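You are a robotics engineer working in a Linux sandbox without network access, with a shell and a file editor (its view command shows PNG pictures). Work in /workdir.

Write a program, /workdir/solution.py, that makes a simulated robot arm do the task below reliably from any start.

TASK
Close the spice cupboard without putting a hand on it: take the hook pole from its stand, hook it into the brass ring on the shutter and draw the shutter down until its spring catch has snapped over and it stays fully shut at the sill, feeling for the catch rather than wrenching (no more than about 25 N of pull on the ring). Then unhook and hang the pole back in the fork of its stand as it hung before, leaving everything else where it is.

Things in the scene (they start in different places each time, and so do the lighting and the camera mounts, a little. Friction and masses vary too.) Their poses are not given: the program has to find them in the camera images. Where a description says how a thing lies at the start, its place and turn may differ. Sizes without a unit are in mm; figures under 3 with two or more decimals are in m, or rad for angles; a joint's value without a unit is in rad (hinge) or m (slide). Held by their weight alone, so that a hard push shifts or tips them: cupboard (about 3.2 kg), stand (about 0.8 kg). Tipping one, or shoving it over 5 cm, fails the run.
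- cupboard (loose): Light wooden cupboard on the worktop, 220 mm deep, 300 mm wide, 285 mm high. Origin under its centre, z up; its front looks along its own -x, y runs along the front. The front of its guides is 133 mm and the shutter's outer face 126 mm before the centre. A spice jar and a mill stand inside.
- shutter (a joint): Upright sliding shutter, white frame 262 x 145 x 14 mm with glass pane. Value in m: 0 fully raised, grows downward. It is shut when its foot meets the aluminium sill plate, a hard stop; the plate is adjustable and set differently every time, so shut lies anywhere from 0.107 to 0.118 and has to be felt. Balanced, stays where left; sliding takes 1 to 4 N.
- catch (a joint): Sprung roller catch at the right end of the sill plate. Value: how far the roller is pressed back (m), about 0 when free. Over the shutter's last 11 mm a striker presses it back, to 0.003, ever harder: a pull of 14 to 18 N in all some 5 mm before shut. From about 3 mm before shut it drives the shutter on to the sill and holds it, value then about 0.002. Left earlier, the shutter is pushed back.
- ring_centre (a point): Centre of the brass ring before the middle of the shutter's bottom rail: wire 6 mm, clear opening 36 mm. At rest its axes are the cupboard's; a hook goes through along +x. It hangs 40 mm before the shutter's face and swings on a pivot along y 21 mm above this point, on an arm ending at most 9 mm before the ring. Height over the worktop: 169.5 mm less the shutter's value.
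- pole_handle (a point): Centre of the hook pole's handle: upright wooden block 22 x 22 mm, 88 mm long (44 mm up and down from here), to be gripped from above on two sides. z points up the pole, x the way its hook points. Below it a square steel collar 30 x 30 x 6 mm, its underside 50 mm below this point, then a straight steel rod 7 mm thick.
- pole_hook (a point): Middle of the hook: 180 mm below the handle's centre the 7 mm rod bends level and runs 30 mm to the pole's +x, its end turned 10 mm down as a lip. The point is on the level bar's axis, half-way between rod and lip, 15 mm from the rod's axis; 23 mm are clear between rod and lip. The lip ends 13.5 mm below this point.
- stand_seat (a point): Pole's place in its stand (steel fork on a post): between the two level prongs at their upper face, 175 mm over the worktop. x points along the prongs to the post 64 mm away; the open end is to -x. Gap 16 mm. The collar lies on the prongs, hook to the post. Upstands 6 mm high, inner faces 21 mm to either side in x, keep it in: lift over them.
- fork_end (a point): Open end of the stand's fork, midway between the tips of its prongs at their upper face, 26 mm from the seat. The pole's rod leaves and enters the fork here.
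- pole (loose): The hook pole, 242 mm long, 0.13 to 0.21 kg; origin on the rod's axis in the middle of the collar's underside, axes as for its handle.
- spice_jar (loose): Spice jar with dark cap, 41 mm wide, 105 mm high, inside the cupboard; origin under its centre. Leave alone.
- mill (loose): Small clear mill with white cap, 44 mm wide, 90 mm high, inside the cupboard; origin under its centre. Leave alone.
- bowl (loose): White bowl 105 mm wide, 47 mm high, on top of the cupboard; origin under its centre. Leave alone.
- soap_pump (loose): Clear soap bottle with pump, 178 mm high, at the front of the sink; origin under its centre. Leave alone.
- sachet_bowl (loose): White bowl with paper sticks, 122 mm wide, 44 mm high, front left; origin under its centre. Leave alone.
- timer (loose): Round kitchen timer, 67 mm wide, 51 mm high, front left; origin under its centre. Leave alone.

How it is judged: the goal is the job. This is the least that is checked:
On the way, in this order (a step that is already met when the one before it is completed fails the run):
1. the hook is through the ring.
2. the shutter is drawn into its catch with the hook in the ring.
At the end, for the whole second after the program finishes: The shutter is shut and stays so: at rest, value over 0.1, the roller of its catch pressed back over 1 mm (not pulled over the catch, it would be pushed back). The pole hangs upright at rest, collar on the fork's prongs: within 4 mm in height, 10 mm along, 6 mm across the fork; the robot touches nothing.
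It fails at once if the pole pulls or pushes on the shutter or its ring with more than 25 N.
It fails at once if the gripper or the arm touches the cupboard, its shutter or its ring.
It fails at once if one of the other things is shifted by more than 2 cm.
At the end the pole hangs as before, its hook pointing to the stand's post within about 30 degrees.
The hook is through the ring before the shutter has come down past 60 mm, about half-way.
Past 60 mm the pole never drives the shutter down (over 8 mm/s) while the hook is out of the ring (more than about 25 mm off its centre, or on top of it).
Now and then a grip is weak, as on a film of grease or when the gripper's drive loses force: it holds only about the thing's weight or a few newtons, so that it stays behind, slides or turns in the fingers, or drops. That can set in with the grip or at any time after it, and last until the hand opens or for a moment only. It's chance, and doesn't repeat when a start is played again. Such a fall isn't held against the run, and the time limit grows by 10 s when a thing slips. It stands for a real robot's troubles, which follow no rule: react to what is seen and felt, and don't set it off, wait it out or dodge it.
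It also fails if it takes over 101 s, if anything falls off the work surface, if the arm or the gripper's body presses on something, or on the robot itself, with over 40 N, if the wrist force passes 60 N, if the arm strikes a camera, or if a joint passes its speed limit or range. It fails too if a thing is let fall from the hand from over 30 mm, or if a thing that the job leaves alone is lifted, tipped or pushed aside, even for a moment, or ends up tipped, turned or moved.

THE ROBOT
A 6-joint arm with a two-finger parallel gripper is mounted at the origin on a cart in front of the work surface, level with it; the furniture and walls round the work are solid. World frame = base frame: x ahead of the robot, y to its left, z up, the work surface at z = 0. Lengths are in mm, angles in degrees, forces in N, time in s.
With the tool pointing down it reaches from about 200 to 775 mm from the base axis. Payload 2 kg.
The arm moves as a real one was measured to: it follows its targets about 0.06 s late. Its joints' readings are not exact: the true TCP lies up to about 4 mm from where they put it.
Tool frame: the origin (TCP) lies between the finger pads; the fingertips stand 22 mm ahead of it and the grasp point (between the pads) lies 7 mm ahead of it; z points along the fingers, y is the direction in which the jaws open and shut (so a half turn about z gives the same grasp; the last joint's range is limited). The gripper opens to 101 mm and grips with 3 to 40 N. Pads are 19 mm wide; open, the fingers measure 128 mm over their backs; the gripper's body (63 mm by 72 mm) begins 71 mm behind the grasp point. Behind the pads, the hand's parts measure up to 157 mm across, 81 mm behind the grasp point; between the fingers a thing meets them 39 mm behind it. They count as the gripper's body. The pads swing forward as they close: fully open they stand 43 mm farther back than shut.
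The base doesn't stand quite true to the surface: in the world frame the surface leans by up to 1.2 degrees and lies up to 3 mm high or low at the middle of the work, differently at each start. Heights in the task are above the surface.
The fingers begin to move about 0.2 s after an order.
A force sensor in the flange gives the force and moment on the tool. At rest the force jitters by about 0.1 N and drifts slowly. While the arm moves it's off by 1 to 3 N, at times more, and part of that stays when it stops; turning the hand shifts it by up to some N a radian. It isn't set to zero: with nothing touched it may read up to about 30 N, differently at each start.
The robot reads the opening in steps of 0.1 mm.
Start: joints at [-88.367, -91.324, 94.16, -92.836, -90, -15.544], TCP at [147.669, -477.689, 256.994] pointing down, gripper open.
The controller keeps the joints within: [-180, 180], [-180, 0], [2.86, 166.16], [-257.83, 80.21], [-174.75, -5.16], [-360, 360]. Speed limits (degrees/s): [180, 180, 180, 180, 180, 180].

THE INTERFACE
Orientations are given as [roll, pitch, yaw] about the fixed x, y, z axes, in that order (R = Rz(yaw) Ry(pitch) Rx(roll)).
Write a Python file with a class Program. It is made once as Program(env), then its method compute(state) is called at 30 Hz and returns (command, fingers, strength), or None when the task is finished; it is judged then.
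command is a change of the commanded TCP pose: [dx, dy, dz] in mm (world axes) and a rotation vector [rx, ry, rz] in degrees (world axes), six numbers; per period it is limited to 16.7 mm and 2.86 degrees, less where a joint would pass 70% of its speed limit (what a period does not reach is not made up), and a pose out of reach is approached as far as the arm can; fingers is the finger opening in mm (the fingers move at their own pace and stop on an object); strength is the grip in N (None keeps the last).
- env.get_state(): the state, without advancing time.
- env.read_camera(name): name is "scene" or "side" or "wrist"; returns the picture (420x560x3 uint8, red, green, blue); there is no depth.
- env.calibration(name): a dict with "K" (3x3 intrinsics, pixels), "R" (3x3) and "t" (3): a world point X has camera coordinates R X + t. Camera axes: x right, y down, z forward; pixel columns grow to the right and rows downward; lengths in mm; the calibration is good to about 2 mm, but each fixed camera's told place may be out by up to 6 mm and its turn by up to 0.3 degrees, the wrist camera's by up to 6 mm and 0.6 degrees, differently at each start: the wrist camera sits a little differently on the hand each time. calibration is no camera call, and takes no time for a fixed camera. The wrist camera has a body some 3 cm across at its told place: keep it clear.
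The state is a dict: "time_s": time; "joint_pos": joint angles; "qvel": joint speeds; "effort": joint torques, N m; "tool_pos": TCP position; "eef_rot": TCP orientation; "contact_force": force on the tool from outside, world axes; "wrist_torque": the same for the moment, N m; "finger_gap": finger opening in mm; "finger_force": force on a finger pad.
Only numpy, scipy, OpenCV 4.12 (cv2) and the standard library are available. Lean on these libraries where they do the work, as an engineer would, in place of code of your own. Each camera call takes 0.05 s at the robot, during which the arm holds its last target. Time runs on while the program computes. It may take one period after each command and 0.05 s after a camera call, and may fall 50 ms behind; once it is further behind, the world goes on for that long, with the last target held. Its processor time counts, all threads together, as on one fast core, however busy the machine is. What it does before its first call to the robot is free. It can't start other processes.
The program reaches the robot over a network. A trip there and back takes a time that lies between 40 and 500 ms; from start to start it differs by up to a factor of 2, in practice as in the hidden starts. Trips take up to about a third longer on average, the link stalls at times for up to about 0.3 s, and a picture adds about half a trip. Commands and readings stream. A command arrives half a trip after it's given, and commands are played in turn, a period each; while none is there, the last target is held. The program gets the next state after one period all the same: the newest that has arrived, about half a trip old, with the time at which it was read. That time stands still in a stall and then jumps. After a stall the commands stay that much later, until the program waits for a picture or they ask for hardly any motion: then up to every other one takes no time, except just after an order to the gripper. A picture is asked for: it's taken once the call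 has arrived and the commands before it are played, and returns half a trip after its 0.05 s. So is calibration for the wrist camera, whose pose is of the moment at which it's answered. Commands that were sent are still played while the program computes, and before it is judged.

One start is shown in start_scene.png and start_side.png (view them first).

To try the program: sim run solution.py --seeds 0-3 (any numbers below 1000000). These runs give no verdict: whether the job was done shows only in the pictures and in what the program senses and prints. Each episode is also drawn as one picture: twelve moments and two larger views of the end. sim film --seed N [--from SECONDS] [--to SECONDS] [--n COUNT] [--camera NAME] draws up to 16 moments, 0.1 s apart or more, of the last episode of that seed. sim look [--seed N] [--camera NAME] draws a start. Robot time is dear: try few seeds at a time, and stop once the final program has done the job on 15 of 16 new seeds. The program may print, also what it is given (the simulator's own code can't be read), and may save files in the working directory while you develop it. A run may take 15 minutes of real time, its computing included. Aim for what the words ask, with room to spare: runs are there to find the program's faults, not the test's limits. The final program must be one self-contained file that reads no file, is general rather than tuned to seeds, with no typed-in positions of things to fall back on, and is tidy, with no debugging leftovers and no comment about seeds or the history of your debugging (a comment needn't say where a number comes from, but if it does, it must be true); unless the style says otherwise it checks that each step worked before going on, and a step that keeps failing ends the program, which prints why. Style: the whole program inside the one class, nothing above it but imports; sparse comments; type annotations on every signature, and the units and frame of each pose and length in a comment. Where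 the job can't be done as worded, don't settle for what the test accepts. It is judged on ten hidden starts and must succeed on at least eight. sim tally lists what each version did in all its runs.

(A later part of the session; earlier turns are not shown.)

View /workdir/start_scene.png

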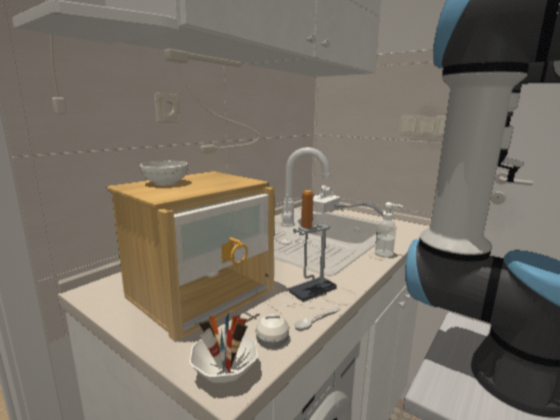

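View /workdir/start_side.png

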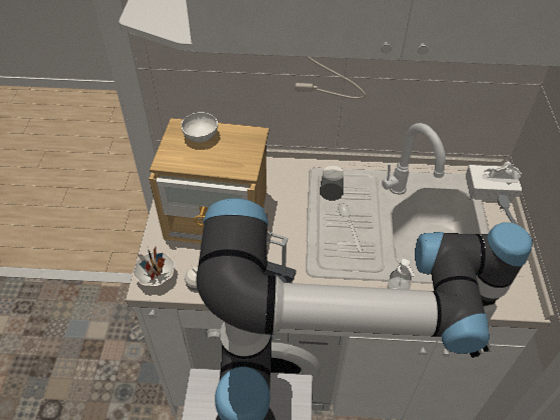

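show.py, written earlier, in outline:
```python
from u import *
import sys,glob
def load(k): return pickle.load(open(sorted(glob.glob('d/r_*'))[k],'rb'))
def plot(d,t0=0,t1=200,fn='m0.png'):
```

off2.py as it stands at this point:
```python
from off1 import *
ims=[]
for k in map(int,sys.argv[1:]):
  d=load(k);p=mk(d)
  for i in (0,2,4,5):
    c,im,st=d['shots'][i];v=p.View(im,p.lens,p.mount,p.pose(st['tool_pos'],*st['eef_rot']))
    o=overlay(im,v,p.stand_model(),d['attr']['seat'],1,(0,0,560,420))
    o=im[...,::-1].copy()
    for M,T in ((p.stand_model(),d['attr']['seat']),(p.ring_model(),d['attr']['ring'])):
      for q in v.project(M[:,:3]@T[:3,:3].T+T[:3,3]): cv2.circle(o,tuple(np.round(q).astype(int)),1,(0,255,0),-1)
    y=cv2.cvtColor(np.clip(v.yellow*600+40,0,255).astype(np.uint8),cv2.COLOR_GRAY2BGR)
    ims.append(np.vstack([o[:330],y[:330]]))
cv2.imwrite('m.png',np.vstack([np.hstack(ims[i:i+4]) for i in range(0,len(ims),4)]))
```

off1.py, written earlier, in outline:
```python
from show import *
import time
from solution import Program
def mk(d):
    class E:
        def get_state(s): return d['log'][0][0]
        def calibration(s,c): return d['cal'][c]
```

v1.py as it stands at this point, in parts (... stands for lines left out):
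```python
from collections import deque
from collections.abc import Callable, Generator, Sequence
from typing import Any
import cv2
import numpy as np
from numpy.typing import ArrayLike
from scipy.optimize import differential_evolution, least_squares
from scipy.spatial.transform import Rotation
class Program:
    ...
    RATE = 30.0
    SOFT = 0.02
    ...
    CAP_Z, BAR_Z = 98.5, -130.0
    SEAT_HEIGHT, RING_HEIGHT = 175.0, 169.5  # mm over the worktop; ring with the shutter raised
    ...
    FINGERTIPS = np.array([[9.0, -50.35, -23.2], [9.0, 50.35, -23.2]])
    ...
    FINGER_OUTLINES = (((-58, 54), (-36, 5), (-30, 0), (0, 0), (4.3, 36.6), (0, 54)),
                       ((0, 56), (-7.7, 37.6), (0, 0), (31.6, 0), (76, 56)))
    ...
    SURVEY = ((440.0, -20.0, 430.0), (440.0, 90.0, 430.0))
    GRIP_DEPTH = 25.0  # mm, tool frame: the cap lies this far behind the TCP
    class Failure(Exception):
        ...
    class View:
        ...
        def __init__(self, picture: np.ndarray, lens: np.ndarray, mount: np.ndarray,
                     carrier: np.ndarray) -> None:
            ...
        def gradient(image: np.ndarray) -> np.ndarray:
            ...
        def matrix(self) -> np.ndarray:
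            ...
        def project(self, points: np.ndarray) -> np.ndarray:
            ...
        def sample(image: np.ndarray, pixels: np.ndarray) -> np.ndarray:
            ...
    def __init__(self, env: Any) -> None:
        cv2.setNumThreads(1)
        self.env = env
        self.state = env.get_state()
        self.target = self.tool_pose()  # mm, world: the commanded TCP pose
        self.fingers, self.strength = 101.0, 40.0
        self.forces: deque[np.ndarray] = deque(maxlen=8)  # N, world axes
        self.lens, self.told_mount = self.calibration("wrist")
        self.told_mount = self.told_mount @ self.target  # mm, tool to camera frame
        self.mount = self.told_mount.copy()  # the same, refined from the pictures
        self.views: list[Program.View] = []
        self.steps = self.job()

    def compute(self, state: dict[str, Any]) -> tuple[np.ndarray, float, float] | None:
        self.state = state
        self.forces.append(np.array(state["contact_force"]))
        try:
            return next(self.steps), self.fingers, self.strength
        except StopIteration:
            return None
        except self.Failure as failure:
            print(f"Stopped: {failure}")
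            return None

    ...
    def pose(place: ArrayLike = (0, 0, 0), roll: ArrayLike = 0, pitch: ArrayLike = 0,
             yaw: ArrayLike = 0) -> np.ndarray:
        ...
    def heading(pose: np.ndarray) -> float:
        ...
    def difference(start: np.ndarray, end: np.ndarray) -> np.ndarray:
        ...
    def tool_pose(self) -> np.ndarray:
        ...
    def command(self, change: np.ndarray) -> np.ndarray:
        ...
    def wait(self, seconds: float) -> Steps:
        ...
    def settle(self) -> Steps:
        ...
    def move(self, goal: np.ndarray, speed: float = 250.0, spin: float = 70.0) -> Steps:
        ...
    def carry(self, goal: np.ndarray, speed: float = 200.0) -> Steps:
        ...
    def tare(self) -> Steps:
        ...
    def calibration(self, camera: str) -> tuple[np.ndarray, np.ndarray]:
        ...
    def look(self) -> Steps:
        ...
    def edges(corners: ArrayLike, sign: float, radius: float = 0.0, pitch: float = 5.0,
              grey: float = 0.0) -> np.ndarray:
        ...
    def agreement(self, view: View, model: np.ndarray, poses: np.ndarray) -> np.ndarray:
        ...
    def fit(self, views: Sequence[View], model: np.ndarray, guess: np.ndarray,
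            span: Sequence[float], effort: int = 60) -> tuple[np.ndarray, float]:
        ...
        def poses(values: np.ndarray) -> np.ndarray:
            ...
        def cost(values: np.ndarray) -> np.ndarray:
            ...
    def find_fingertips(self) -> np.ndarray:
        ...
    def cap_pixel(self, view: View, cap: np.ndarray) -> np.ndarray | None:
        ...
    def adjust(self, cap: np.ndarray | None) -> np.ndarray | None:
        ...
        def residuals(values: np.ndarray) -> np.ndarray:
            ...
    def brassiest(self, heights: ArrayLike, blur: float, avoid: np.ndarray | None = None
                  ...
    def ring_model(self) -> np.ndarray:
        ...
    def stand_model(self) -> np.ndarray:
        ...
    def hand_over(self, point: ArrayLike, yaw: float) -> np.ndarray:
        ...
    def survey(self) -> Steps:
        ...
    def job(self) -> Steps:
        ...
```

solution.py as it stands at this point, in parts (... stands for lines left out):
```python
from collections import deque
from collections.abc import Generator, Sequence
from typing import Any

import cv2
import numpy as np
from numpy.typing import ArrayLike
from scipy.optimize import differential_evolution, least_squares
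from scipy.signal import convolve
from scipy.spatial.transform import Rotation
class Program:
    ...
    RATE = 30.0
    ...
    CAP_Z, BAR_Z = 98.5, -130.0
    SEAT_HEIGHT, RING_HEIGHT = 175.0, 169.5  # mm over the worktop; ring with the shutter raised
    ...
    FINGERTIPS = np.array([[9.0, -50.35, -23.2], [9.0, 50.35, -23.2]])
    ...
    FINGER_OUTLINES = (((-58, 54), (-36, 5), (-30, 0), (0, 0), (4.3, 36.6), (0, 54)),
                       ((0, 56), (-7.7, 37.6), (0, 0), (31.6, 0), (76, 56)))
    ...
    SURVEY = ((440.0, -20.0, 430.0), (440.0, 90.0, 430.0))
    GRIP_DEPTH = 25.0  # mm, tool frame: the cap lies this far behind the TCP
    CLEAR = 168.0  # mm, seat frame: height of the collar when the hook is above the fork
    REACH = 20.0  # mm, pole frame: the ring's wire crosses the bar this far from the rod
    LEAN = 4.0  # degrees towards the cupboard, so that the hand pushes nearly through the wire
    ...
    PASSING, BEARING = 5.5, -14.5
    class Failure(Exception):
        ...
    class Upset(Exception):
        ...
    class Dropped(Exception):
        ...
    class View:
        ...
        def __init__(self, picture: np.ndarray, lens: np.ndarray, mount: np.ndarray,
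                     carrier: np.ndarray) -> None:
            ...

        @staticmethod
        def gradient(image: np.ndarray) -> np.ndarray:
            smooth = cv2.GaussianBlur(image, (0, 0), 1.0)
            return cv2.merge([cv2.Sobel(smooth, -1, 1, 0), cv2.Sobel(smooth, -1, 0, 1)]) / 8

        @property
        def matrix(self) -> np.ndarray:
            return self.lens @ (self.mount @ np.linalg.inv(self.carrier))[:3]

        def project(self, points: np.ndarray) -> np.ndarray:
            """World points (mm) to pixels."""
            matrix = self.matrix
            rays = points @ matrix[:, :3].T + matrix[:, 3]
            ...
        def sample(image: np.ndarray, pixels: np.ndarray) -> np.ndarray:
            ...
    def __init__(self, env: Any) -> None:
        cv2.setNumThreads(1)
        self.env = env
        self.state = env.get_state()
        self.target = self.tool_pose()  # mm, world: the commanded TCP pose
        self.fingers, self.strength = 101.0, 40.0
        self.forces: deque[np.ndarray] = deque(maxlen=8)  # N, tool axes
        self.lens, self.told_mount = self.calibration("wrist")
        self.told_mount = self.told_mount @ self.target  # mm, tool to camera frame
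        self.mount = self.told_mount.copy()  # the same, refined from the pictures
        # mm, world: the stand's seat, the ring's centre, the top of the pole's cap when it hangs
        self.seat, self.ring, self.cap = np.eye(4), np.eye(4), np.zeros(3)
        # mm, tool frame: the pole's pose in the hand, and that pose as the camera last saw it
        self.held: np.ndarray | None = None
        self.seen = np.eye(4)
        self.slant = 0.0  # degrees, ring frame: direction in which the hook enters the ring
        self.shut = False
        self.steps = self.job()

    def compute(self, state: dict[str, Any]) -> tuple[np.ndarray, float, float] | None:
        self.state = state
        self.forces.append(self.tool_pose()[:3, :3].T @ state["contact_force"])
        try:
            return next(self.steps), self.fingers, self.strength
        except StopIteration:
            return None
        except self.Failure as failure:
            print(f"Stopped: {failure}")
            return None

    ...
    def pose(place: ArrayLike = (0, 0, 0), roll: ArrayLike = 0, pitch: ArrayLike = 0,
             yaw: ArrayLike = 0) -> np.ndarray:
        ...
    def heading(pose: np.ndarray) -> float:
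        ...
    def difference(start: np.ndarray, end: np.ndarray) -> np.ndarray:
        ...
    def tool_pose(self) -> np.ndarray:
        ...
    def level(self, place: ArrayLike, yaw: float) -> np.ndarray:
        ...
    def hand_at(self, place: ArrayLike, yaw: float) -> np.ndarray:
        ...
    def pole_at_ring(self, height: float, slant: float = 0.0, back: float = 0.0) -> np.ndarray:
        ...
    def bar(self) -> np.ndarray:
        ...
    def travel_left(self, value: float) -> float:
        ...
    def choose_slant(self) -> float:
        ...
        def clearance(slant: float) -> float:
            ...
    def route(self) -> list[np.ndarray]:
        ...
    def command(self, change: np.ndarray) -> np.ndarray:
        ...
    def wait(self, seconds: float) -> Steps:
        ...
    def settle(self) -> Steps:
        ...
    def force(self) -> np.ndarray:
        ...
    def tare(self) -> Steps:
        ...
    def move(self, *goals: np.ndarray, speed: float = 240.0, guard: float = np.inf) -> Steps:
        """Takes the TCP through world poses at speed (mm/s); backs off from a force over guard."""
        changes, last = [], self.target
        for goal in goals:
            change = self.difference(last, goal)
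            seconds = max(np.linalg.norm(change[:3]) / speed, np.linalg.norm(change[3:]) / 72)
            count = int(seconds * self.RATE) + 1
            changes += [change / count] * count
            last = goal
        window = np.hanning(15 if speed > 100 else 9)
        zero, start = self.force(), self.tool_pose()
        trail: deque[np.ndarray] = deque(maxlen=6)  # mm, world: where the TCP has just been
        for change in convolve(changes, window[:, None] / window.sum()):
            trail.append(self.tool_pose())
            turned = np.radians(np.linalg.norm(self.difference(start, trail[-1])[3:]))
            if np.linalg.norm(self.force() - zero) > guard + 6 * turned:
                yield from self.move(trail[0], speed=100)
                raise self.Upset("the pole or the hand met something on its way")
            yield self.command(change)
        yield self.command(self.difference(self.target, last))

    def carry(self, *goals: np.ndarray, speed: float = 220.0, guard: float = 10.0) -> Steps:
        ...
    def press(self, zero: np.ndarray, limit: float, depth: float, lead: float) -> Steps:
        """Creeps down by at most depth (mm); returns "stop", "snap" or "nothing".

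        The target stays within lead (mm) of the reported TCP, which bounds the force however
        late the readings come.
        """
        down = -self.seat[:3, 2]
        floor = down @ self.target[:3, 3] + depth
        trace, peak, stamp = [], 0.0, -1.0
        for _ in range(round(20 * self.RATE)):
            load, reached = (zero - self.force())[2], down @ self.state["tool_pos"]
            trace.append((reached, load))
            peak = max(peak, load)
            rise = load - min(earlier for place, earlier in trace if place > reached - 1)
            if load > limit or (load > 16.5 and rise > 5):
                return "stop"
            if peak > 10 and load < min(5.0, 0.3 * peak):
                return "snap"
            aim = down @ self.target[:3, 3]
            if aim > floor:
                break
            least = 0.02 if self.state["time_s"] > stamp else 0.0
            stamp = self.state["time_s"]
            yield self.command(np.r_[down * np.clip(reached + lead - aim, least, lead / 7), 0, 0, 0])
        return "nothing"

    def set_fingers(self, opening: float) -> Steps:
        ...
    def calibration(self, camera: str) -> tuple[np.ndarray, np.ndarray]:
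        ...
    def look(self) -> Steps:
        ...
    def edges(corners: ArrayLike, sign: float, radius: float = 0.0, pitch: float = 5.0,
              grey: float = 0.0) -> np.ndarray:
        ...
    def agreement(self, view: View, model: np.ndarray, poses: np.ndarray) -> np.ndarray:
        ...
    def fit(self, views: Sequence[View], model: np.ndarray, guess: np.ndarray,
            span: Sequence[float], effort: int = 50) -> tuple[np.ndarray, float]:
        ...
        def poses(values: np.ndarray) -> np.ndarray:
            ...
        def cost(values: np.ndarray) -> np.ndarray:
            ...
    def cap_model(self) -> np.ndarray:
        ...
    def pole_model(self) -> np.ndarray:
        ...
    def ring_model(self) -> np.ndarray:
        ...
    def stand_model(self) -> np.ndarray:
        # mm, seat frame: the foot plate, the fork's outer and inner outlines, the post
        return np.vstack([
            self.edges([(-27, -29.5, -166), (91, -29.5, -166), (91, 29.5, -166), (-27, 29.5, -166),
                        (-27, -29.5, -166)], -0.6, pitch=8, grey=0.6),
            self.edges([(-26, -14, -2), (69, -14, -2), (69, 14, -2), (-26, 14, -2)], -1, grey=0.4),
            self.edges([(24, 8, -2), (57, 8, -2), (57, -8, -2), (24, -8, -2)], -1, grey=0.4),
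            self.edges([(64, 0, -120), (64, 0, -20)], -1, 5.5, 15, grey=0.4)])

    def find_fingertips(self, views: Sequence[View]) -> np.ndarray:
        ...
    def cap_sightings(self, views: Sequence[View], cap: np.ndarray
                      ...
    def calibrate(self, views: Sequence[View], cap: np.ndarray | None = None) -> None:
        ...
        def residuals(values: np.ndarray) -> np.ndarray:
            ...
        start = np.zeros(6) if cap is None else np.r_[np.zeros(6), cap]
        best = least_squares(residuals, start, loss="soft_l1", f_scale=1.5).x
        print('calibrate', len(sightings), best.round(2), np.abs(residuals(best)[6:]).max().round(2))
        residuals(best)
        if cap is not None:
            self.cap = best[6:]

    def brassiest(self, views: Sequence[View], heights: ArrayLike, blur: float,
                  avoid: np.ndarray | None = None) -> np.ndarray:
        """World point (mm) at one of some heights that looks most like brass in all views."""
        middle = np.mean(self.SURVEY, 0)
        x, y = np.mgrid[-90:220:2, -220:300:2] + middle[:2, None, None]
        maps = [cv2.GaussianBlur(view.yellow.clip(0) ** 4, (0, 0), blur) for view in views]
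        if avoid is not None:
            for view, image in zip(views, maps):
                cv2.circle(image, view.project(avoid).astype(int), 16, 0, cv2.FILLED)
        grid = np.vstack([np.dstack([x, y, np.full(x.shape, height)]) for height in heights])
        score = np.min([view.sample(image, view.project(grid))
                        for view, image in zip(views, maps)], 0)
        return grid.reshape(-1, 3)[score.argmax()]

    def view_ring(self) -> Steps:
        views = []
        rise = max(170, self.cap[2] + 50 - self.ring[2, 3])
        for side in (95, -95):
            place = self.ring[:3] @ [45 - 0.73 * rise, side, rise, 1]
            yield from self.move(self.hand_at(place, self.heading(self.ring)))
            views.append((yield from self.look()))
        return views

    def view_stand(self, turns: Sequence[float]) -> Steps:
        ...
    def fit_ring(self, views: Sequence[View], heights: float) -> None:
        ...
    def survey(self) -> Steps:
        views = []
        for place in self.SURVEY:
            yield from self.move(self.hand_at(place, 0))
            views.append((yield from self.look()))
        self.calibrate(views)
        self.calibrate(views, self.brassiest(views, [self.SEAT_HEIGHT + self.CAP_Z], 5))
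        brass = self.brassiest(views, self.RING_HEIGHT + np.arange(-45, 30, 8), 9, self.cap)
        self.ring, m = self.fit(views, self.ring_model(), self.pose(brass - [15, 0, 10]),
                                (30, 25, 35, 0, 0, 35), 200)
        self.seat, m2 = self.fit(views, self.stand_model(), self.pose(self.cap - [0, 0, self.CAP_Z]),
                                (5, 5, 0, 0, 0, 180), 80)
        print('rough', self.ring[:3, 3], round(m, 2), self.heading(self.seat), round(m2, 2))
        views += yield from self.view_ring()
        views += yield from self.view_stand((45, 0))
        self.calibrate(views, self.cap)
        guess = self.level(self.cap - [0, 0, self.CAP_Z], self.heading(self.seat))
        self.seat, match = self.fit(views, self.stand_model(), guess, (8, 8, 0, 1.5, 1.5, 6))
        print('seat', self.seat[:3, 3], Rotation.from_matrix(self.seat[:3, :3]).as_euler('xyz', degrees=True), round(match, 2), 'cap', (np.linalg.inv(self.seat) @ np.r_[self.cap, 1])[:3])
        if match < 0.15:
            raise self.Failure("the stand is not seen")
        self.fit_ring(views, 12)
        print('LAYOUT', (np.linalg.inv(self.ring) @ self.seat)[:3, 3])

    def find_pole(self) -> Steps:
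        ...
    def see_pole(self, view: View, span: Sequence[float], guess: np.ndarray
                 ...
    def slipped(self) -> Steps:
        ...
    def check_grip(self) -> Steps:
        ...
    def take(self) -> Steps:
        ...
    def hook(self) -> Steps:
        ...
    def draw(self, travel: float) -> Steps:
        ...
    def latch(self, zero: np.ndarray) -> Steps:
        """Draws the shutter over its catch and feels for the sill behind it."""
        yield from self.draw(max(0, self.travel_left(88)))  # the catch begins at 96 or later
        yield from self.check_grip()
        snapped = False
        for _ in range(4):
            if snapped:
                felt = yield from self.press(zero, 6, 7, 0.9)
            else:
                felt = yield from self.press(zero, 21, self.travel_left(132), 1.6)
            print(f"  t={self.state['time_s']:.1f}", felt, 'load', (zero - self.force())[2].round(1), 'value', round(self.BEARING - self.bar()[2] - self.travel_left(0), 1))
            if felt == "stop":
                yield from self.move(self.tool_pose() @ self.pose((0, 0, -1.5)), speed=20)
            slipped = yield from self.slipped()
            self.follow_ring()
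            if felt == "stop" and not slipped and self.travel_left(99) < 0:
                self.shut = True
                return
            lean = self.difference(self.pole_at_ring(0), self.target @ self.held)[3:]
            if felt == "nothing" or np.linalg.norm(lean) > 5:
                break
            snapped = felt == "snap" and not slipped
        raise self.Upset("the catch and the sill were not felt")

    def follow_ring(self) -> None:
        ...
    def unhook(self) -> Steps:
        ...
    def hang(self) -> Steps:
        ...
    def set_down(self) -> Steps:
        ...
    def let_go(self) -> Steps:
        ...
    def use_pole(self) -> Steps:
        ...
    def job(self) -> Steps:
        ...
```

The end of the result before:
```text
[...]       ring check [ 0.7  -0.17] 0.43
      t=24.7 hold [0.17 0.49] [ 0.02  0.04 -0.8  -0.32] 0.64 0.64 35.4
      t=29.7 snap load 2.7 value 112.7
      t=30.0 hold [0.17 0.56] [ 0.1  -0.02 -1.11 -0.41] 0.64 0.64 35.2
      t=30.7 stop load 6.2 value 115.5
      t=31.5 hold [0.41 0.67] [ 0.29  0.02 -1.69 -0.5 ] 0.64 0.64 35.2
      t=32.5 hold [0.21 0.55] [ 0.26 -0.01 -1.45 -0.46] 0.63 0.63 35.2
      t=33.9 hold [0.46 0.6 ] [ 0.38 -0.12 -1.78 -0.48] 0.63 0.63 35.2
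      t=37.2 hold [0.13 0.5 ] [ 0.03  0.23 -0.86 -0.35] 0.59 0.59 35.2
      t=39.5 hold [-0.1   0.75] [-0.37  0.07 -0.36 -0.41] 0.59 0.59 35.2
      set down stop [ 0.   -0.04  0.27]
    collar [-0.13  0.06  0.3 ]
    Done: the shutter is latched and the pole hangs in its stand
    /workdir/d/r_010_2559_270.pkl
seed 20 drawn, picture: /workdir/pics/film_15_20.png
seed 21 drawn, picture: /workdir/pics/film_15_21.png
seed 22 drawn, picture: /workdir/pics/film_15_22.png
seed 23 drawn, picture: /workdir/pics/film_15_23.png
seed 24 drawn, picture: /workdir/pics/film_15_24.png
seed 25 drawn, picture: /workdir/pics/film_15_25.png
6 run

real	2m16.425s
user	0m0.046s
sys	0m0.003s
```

```bash
cd /workdir; python3 -c "
from show import *
np.set_printoptions(precision=2,suppress=True,linewidth=170)
for k in (5,6,7,8):
  d=load(k);print(k)
  for st,T,f in d['log'][-100::5]:
    R=Rot.from_euler('xyz',st['eef_rot'],degrees=True);print('%.2f'%st['time_s'],st['tool_pos'],st['eef_rot'][2].round(),R.inv().apply(st['contact_force']),R.inv().apply(st['wrist_torque']))
"; python3 off2.py 9
```

View /workdir/m.png

```text
5
16.22 [539.92  -3.69 307.35] 84.0 [  9.87 -39.65   4.36] [-0.26 -0.02  0.24]
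16.38 [539.74  -3.41 323.03] 84.0 [  9.86 -39.92   5.2 ] [-0.27 -0.02  0.23]
16.54 [539.58  -3.12 339.54] 84.0 [  8.95 -39.02   4.29] [-0.27 -0.01  0.23]
16.72 [539.41  -2.78 356.86] 84.0 [  9.3  -40.01   5.  ] [-0.26 -0.01  0.23]
16.88 [539.25  -2.49 373.41] 84.0 [  9.47 -39.69   4.91] [-0.26 -0.01  0.24]
17.05 [539.09  -2.2  388.44] 84.0 [  8.74 -39.98   4.49] [-0.24  0.01  0.2 ]
17.22 [538.95  -1.88 404.75] 84.0 [  9.32 -39.95   5.  ] [-0.27  0.    0.23]
17.38 [538.92  -1.69 417.53] 84.0 [  9.39 -39.73   4.11] [-0.27 -0.02  0.21]
17.55 [538.77  -1.62 418.3 ] 84.0 [  9.49 -39.68   4.14] [-0.29 -0.01  0.23]
17.71 [533.94  -0.86 418.  ] 85.0 [  9.19 -38.29   4.06] [-0.5  -0.03  0.23]
17.86 [512.53   2.82 417.66] 90.0 [ 13.39 -38.53   4.75] [-0.38 -0.05  0.36]
18.05 [482.06   8.3  418.16] 97.0 [ 16.51 -37.3    3.67] [-0.04  0.03  0.47]
18.21 [463.77  11.23 416.91] 102.0 [ 17.65 -34.24   3.77] [-0.29 -0.07  0.55]
18.38 [426.44  17.73 416.83] 110.0 [ 23.04 -32.9    3.71] [-0.22 -0.08  0.7 ]
18.55 [396.19  27.51 416.51] 119.0 [ 25.91 -29.51   4.56] [ 0.02 -0.12  0.83]
18.71 [391.27  35.59 416.42] 122.0 [ 28.12 -28.75   3.68] [-0.12  0.06  0.87]
18.88 [405.1   31.04 416.34] 118.0 [ 25.18 -28.85   3.48] [-0.25 -0.1   0.82]
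19.05 [420.7   26.03 416.39] 114.0 [ 24.46 -31.49   3.81] [-0.24 -0.08  0.76]
19.21 [435.46  21.29 416.5 ] 110.0 [ 22.32 -32.9    3.65] [-0.25 -0.09  0.71]
19.38 [451.01  16.31 416.61] 105.0 [ 21.   -33.63   5.08] [-0.26 -0.08  0.64]
6
15.12 [480.11  -5.63 290.5 ] 79.0 [-17.01   0.29  34.06] [-0.89 -1.09 -0.42]
15.29 [480.33  -5.3  307.85] 79.0 [-15.63   1.19  34.6 ] [-0.91 -1.08 -0.41]
15.45 [480.51  -5.02 323.55] 79.0 [-16.83   0.1   32.96] [-0.91 -1.09 -0.42]
15.62 [480.72  -4.7  340.89] 79.0 [-16.78   0.06  34.34] [-0.92 -1.11 -0.44]
15.79 [480.91  -4.37 357.42] 79.0 [-16.41   0.35  33.48] [-0.89 -1.08 -0.44]
15.96 [481.09  -4.09 373.08] 79.0 [-16.54   0.2   33.51] [-0.89 -1.09 -0.45]
16.12 [481.3   -3.81 388.79] 79.0 [-17.34   0.47  34.  ] [-0.91 -1.11 -0.45]
16.28 [481.49  -3.49 405.26] 79.0 [-16.96   0.4   34.16] [-0.9  -1.07 -0.42]
16.46 [481.7   -3.34 414.72] 79.0 [-16.12  -0.07  33.81] [-0.91 -1.09 -0.42]
16.62 [481.62  -3.3  414.67] 79.0 [-16.     0.21  34.13] [-0.9  -1.09 -0.43]
16.78 [481.87  -2.58 414.67] 80.0 [-16.     0.25  33.35] [-0.89 -1.12 -0.43]
16.94 [483.21   0.71 414.59] 88.0 [-16.53  -2.88  34.67] [-0.84 -1.1  -0.48]
17.12 [485.36   5.93 414.42] 100.0 [-15.49  -4.88  32.77] [-0.85 -1.03 -0.55]
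17.29 [487.24  10.59 414.31] 111.0 [-14.2   -8.81  33.89] [-0.73 -1.11 -0.56]
17.45 [489.18  15.31 414.17] 122.0 [-10.97 -11.4   35.21] [-0.73 -1.06 -0.55]
17.61 [491.15  20.14 414.05] 133.0 [-10.06 -12.05  33.26] [-0.68 -1.04 -0.54]
17.79 [493.41  25.69 413.87] 146.0 [ -6.55 -14.04  32.34] [-0.65 -1.   -0.5 ]
17.95 [495.16  29.96 413.76] 156.0 [ -2.24 -14.76  33.14] [-0.71 -0.99 -0.45]
18.12 [494.27  27.8  413.69] 151.0 [ -3.36 -13.68  34.74] [-0.69 -1.   -0.43]
18.29 [492.39  23.21 413.9 ] 141.0 [ -6.16 -12.91  34.17] [-0.62 -1.03 -0.48]
7
15.58 [447.62   6.91 319.07] 82.0 [  7.03 -15.2    4.39] [-0.4  -0.07  0.61]
15.75 [448.12   7.06 335.66] 82.0 [  7.3  -13.61   2.78] [-0.4  -0.06  0.62]
15.91 [448.51   7.25 351.33] 82.0 [  7.57 -15.29   3.7 ] [-0.42 -0.05  0.63]
16.07 [448.92   7.42 367.85] 82.0 [  7.34 -15.82   3.47] [-0.41 -0.06  0.62]
16.25 [449.35   7.61 385.21] 82.0 [  7.52 -15.23   4.75] [-0.42 -0.06  0.63]
16.41 [449.77   7.78 400.88] 82.0 [  7.07 -15.1    3.81] [-0.39 -0.07  0.63]
16.58 [450.26   7.89 416.35] 82.0 [  6.11 -15.33   3.3 ] [-0.42 -0.04  0.62]
16.75 [450.26   7.91 418.58] 82.0 [  6.88 -15.37   3.55] [-0.43 -0.06  0.64]
16.92 [450.11   9.88 418.48] 83.0 [  6.17 -15.1    4.6 ] [-0.43 -0.2   0.64]
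17.08 [452.46  24.64 418.31] 89.0 [  7.71 -14.72   2.4 ] [-0.36 -0.25  0.62]
17.23 [457.49  48.   417.95] 99.0 [ 10.74 -11.4    2.79] [-0.38 -0.19  0.6 ]
17.41 [464.62  79.75 417.39] 112.0 [ 12.26 -10.75   4.43] [-0.35 -0.25  0.57]
17.57 [471.1  108.57 416.88] 124.0 [13.38 -6.46  4.72] [-0.31 -0.3   0.53]
17.74 [477.57 137.35 416.4 ] 136.0 [14.17 -3.77  3.78] [-0.21 -0.36  0.43]
17.91 [484.06 166.15 415.93] 148.0 [14.43 -1.93  4.83] [-0.15 -0.4   0.33]
18.08 [490.75 195.74 414.61] 160.0 [13.78  2.69  3.24] [-0.14 -0.41  0.23]
18.25 [493.97 212.06 403.76] 167.0 [13.94  4.91  5.69] [-0.22 -0.44  0.16]
18.42 [492.93 206.75 404.94] 165.0 [14.96  5.08  4.98] [-0.14 -0.44  0.17]
18.56 [490.16 194.03 408.44] 160.0 [13.99  2.8   4.58] [-0.04 -0.43  0.2 ]
18.75 [486.27 176.38 413.11] 152.0 [14.32  0.9   4.63] [-0.07 -0.43  0.26]
8
26.25 [506.96   4.91 263.17] 76.0 [-13.78  22.35  -1.76] [-0.28 -0.13  0.14]
26.42 [506.72   5.09 269.5 ] 76.0 [-14.36  22.33  -1.1 ] [-0.27 -0.14  0.15]
26.57 [506.68   5.28 284.29] 76.0 [-14.04  22.26  -2.25] [-0.29 -0.14  0.13]
26.72 [506.49   5.55 299.21] 76.0 [-14.    23.04  -1.49] [-0.28 -0.13  0.14]
26.91 [506.24   5.89 318.19] 76.0 [-13.81  22.05  -2.42] [-0.28 -0.13  0.14]
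27.07 [506.04   6.2  334.7 ] 76.0 [-13.15  22.99  -2.42] [-0.29 -0.13  0.13]
27.24 [505.8    6.44 347.81] 76.0 [-14.67  22.73  -1.47] [-0.28 -0.13  0.14]
27.41 [505.64   6.76 364.44] 76.0 [-14.32  21.04  -2.2 ] [-0.28 -0.13  0.14]
27.57 [505.43   7.03 380.97] 76.0 [-13.4   21.7   -1.54] [-0.27 -0.13  0.14]
27.75 [505.22   7.36 398.27] 76.0 [-14.6   22.11  -1.43] [-0.28 -0.13  0.13]
27.91 [505.09   7.58 412.53] 76.0 [-13.54  22.16  -2.42] [-0.28 -0.14  0.15]
28.07 [505.02   7.66 415.18] 76.0 [-14.09  22.16  -1.75] [-0.28 -0.14  0.14]
28.23 [504.91   8.45 415.07] 77.0 [-14.84  23.28  -1.89] [-0.31 -0.22  0.14]
28.41 [504.19  17.77 414.87] 83.0 [-16.56  22.49  -2.11] [-0.32 -0.25  0.2 ]
28.58 [502.78  35.76 414.53] 95.0 [-22.34  19.7   -2.84] [-0.3  -0.24  0.31]
28.75 [501.38  53.55 414.19] 106.0 [-24.7   16.88  -3.74] [-0.28 -0.3   0.39]
28.91 [500.11  69.78 413.83] 117.0 [-27.56  12.79  -0.97] [-0.23 -0.38  0.49]
29.07 [499.14  82.33 413.6 ] 125.0 [-28.37  10.    -2.65] [-0.32 -0.25  0.54]
29.25 [499.78  74.12 413.75] 120.0 [-28.1   11.74  -2.51] [-0.28 -0.29  0.5 ]
29.38 [500.68  62.47 413.97] 112.0 [-25.42  14.86  -2.59] [-0.28 -0.32  0.44]
```

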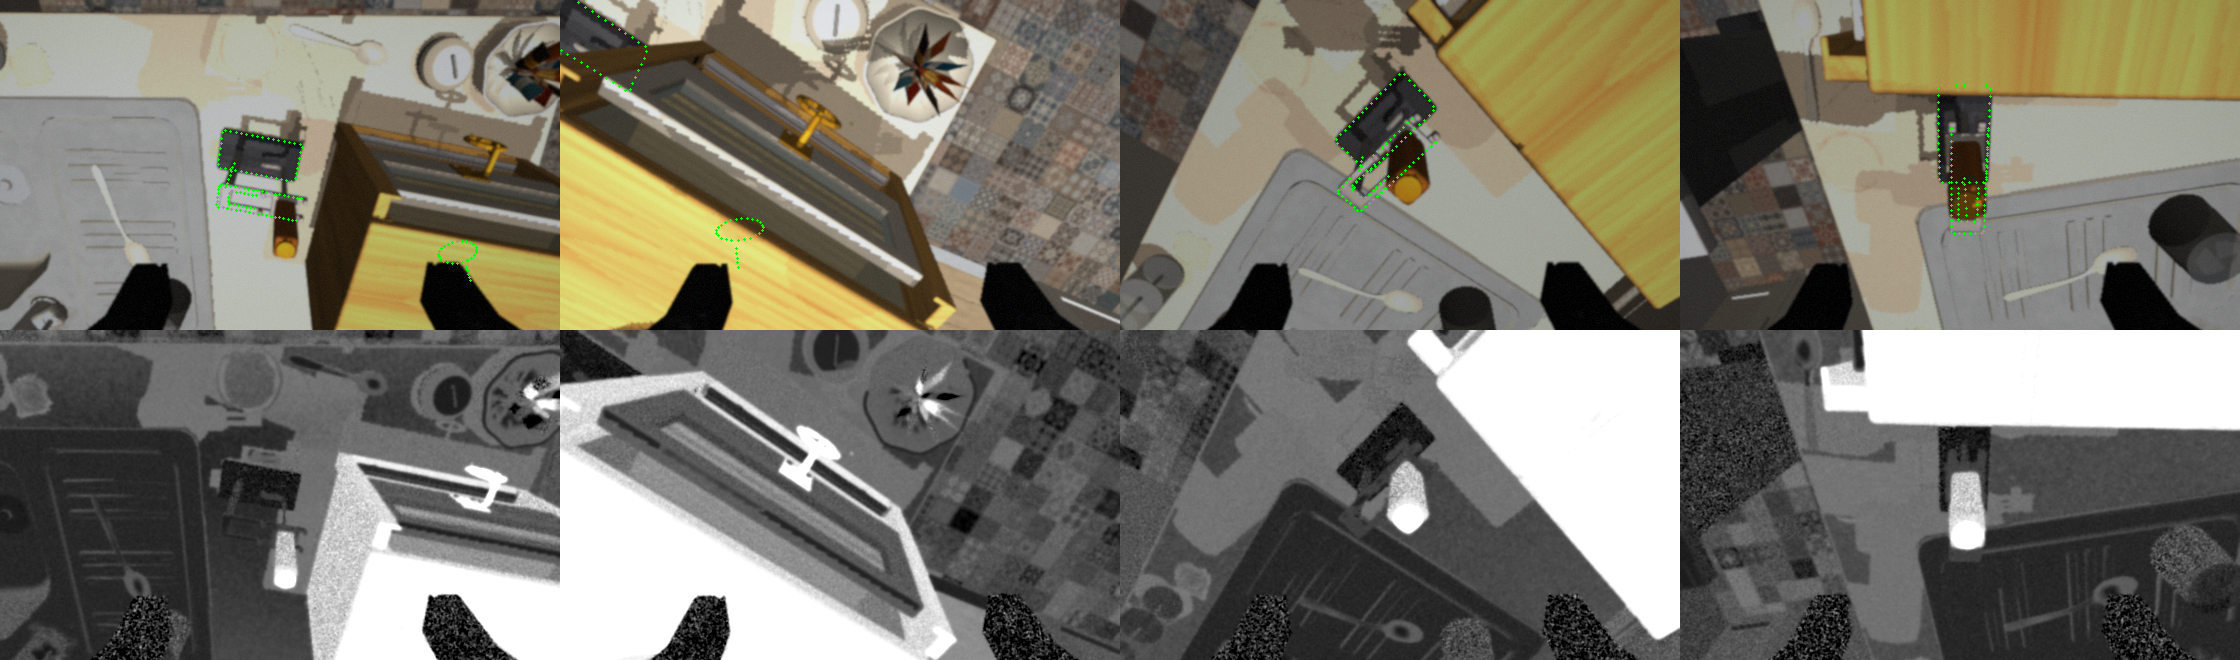

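```bash
cd /workdir; python3 - <<'E'
s=open('solution.py').read()
s=s.replace("""self.forces.append(self.tool_pose()[:3, :3].T @ state["contact_force"])""","""self.forces.append(np.array(state["contact_force"]))""").replace("# N, tool axes","# N, world axes")
s=s.replace("(zero - self.force())[2]","(self.force() - zero)[2]")
s=s.replace("""            if np.linalg.norm(self.force() - zero) > guard + 6 * turned:
""","""            extra = self.force() - zero  # turning the hand shifts the sensor's sideways zero
            if max(abs(extra[2]), np.hypot(*extra[:2]) - 15 * turned) > guard:
""")
a=s.index("    def brassiest(");b=s.index("    def view_ring(")
s=s[:a]+'''    def brass_places(self, views: Sequence[View], heights: ArrayLike, size: int) -> list[np.ndarray]:
        """World points (mm) at given heights where all views show brass narrower than size (px)."""
        x, y = np.mgrid[-90:220:2, -220:300:2] + np.mean(self.SURVEY, 0)[:2, None, None]
        grid = np.vstack([np.dstack([x, y, np.full(x.shape, height)]) for height in heights])
        scores = []
        for view in views:
            brass = cv2.morphologyEx(view.yellow.clip(0)**4, cv2.MORPH_TOPHAT, np.ones((size, size)))
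            scores.append(view.sample(cv2.GaussianBlur(brass, (0, 0), 7), view.project(grid)))
        score, places = np.min(scores, 0), []
        for _ in range(4):
            places.append(grid.reshape(-1, 3)[score.argmax()])
            score[np.linalg.norm((grid - places[-1])[..., :2], axis=2) < 30] = -1
        return places

    def best_fit(self, views: Sequence[View], model: np.ndarray, places: Sequence[np.ndarray],
                 span: Sequence[float], effort: int) -> np.ndarray:
        """The best of the fits around several world points (mm)."""
        poses, matches = zip(*(self.fit(views, model, self.pose(place), span, effort)
                               for place in places))
        print('  best', np.array(matches))
        return poses[np.argmax(matches)]

    def overview(self, views: Sequence[View]) -> None:
        """Finds cap, stand and ring roughly."""
        self.calibrate(views)
        caps = self.brass_places(views, [self.SEAT_HEIGHT + self.CAP_Z], 41)
        self.calibrate(views, self.best_fit(views, self.cap_model(), caps, (10, 10, 10, 0, 0, 0), 40)[:3, 3])
        self.seat, _ = self.fit([view.without_wood() for view in views], self.stand_model(),
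                                self.pose(self.cap - [0, 0, self.CAP_Z]), (5, 5, 0, 0, 0, 180), 80)
        rings = self.brass_places(views, self.RING_HEIGHT + np.arange(-45, 20, 8), 17)
        self.ring = self.best_fit(views, self.ring_model(), np.subtract(rings, (8, 0, 8)),
                                  (28, 22, 35, 0, 0, 35), 120)
        print('rough', self.ring[:3, 3], round(self.heading(self.ring), 1), round(self.heading(self.seat), 1))

    def fit_stand(self, views: Sequence[View]) -> None:
        self.calibrate(views, self.cap)
        guess = self.level(self.cap - [0, 0, self.CAP_Z], self.heading(self.seat))
        self.seat, match = self.fit([view.without_wood() for view in views], self.stand_model(),
                                    guess, (7, 7, 0, 1.5, 1.5, 6))
        print('seat', self.seat[:3, 3], Rotation.from_matrix(self.seat[:3, :3]).as_euler('xyz', degrees=True), round(match, 2), 'cap', (np.linalg.inv(self.seat) @ np.r_[self.cap, 1])[:3])
        if match < 0.12:
            raise self.Failure("the stand is not seen")

'''+s[b:]
a=s.index("        self.calibrate(views)\n        self.calibrate(views, self.brassiest");b=s.index("        self.fit_ring(views, 12)")
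s=s[:a]+'''        self.overview(views)
        views += yield from self.view_ring()
        views += yield from self.view_stand((45, 0))
        self.fit_stand(views)
'''+s[b:]
s=s.replace('''        @property
        def matrix''','''        def without_wood(self) -> "Program.View":
            """A copy with no edges on or next to the handle and the cupboard."""
            wood = cv2.morphologyEx((self.yellow > 0.25).astype(np.uint8), cv2.MORPH_OPEN, None)
            view = copy(self)
            view.slope = self.slope * (1 - cv2.dilate(wood, None, iterations=4))[..., None]
            return view

        @property
        def matrix''')
s=s.replace("from typing import Any","from copy import copy\nfrom typing import Any")
s=s.replace("""            self.edges([(-26, -14, -2), (69, -14, -2), (69, 14, -2), (-26, 14, -2)], -1, grey=0.4),
            self.edges([(24, 8, -2), (57, 8, -2), (57, -8, -2), (24, -8, -2)], -1, grey=0.4),
""","""            *(self.edges([(start, side, -3), (end, side, -3)], -0.8, 3.4, 4, grey=0.8)
              for start, end in ((-26, -16), (17, 57)) for side in (-11, 11)),
            self.edges([(63, -8, -3), (63, 8, -3)], -0.8, 6.2, 2, grey=0.8),
""").replace("the fork's outer and inner outlines","the prongs beside the collar, the crosspiece")
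open('solution.py','w').write(s)
E
cat > off4.py <<'E'
from off1 import *
import io,contextlib
ims=[]
ks=list(map(int,sys.argv[1:])) or range(len(glob.glob('d/r_*')))
for k in ks:
  d=load(k);p=mk(d);print('---',k)
  S=[s for s in d['shots'] if s[0]=='wrist']
  n=[i for i,s in enumerate(S) if s[2]['finger_gap']<99]; n=n[0] if n else len(S)
  V=[p.View(im,p.lens,p.mount,p.pose(st['tool_pos'],*st['eef_rot'])) for c,im,st in S[:n]]
  t=time.process_time();f=io.StringIO()
  with contextlib.redirect_stdout(f):
    try: p.overview(V[:2]);p.fit_stand(V);p.fit_ring(V,12)
    except p.Failure as e: print('FAIL',e)
  print('\n'.join(l for l in f.getvalue().split('\n') if not l.startswith(('cal','  caps'))),round(time.process_time()-t,2))
  for i in (4,):
    g=np.mgrid[-40:40:.25,-40:90:.25];X=np.stack([g[1],-g[0],0*g[0],1+0*g[0]],-1)@p.seat[:3].T
    im=cv2.remap(S[i][1],V[i].project(X).astype(np.float32),None,cv2.INTER_CUBIC)[...,::-1];im=((im/255.)**.7*255).astype(np.uint8)
    for y in (-14,-8,8,14): im[160+4*y,::4]=(0,0,255)
    for x in (-26,-15,15,57,69): im[::4,160+4*x]=(0,0,255)
    cv2.putText(im,str(k),(5,20),0,.7,(0,255,0),2);ims.append(im)
while len(ims)%4: ims.append(ims[0]*0)
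cv2.imwrite('m.png',np.vstack([np.hstack(ims[i:i+4]) for i in range(0,len(ims),4)]))
E
python3 off4.py
```

View /workdir/m.png

```text
--- 0
  best [0.7  0.31 0.26 0.29]
  best [0.64 0.55 0.6  0.64]
rough [510.72 143.73 134.41] 11.5 -97.9
seat [471.55 -23.56 176.69] [ -0.61  -0.01 -98.12] 0.44 cap [-0.13 -0.51 98.5 ]
ring [508.79 145.33 136.46] 11.7 10.5 0.47 0.44 value 34.6 slant 0
 0.6
--- 1
  best [0.7  0.33 0.36 0.15]
  best [0.47 0.47 0.47 0.47]
rough [539.3   44.73 153.69] -2.7 -104.2
seat [481.65  41.78 176.96] [  -0.12   -0.53 -104.38] 0.36 cap [ 1.1  -0.58 98.49]
ring [541.86  45.15 146.98] -3.9 -3.5 0.43 0.47 value 24.2 slant -42
 0.54
--- 2
  best [0.68 0.3  0.31 0.25]
  best [0.41 0.41 0.41 0.3 ]
rough [464.21 223.39 148.07] -11.4 -95.6
seat [542.4   -6.7  176.82] [  0.29  -1.09 -96.52] 0.43 cap [-2.17 -3.3  98.58]
ring [462.86 222.4  147.76] -10.0 -9.8 0.31 0.36 value 18.9 slant 0
 0.58
--- 3
  best [0.7  0.25 0.29 0.19]
  best [0.54 0.49 0.54 0.52]
rough [510.99 204.19 150.63] -8.0 -104.6
seat [428.11 -65.62 171.77] [  -0.25    1.11 -104.28] 0.27 cap [-2.28 -3.14 98.46]
ring [511.43 204.24 151.98] -9.0 -10.2 0.37 0.45 value 19.7 slant 0
 0.59
--- 4
  best [0.7  0.32 0.35 0.15]
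  best [0.47 0.47 0.33 0.37]
rough [541.8   45.17 148.14] -3.2 -104.0
seat [481.42  42.05 177.16] [  -0.14   -0.65 -104.27] 0.36 cap [ 1.45 -0.43 98.49]
ring [542.04  45.25 146.08] -4.0 -3.5 0.43 0.47 value 25.2 slant -42
 0.63
--- 5
  best [0.68 0.29 0.31 0.25]
  best [0.41 0.41 0.41 0.41]
rough [464.52 223.72 147.29] -11.6 -95.6
seat [542.34  -6.4  176.95] [  0.26  -1.01 -96.19] 0.36 cap [-2.1  -3.35 98.57]
ring [462.42 221.99 148.47] -9.7 -9.8 0.3 0.36 value 18.6 slant 0
 0.59
--- 6
  best [0.72 0.29 0.35 0.32]
  best [0.61 0.61 0.57 0.14]
rough [530.37  38.27 141.69] 3.5 -100.8
seat [479.03  -9.31 173.27] [  -0.73   -0.65 -101.3 ] 0.44 cap [-3.22 -1.31 98.53]
ring [532.1   37.93 140.11] 3.3 3.2 0.52 0.54 value 26.5 slant 0
 0.57
--- 7
  best [0.71 0.23 0.29 0.24]
  best [0.54 0.54 0.52 0.26]
rough [524.76 207.56 148.5 ] -8.8 -97.6
seat [444.13   4.98 177.19] [ -1.38  -0.71 -97.87] 0.38 cap [-2.96 -2.67 98.51]
ring [523.41 205.62 148.03] -9.1 -11.2 0.42 0.49 value 19.8 slant 0
 0.58
--- 8
  best [0.65 0.3  0.27 0.3 ]
  best [0.56 0.56 0.52 0.54]
rough [535.26 174.03 133.83] 8.2 -103.7
seat [509.01   3.3  173.93] [   0.75   -0.97 -104.22] 0.38 cap [ 0.   -2.74 98.56]
ring [531.15 173.9  137.84] 7.6 6.7 0.35 0.48 value 27.4 slant 0
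 0.62
--- 9
  best [0.75 0.37 0.18 0.27]
  best [0.44 0.43 0.44 0.1 ]
rough [476.61 213.8  136.44] -12.4 -101.0
seat [535.38 -19.02 175.08] [   0.47    0.08 -100.45] 0.29 cap [-0.14 -1.14 98.51]
ring [474.09 212.15 141.04] -10.8 -11.2 0.3 0.33 value 28.0 slant 0
 0.61
--- 10
  best [0.73 0.28 0.29 0.25]
  best [0.56 0.56 0.26 0.14]
rough [563.93 127.02 160.33] -0.1 -103.2
seat [508.73  -9.92 174.9 ] [  -1.03   -0.97 -103.33] 0.44 cap [-2.23 -1.62 98.54]
ring [563.27 128.19 162.56] -0.3 -1.5 0.46 0.49 value 4.0 slant 0
 0.57
```

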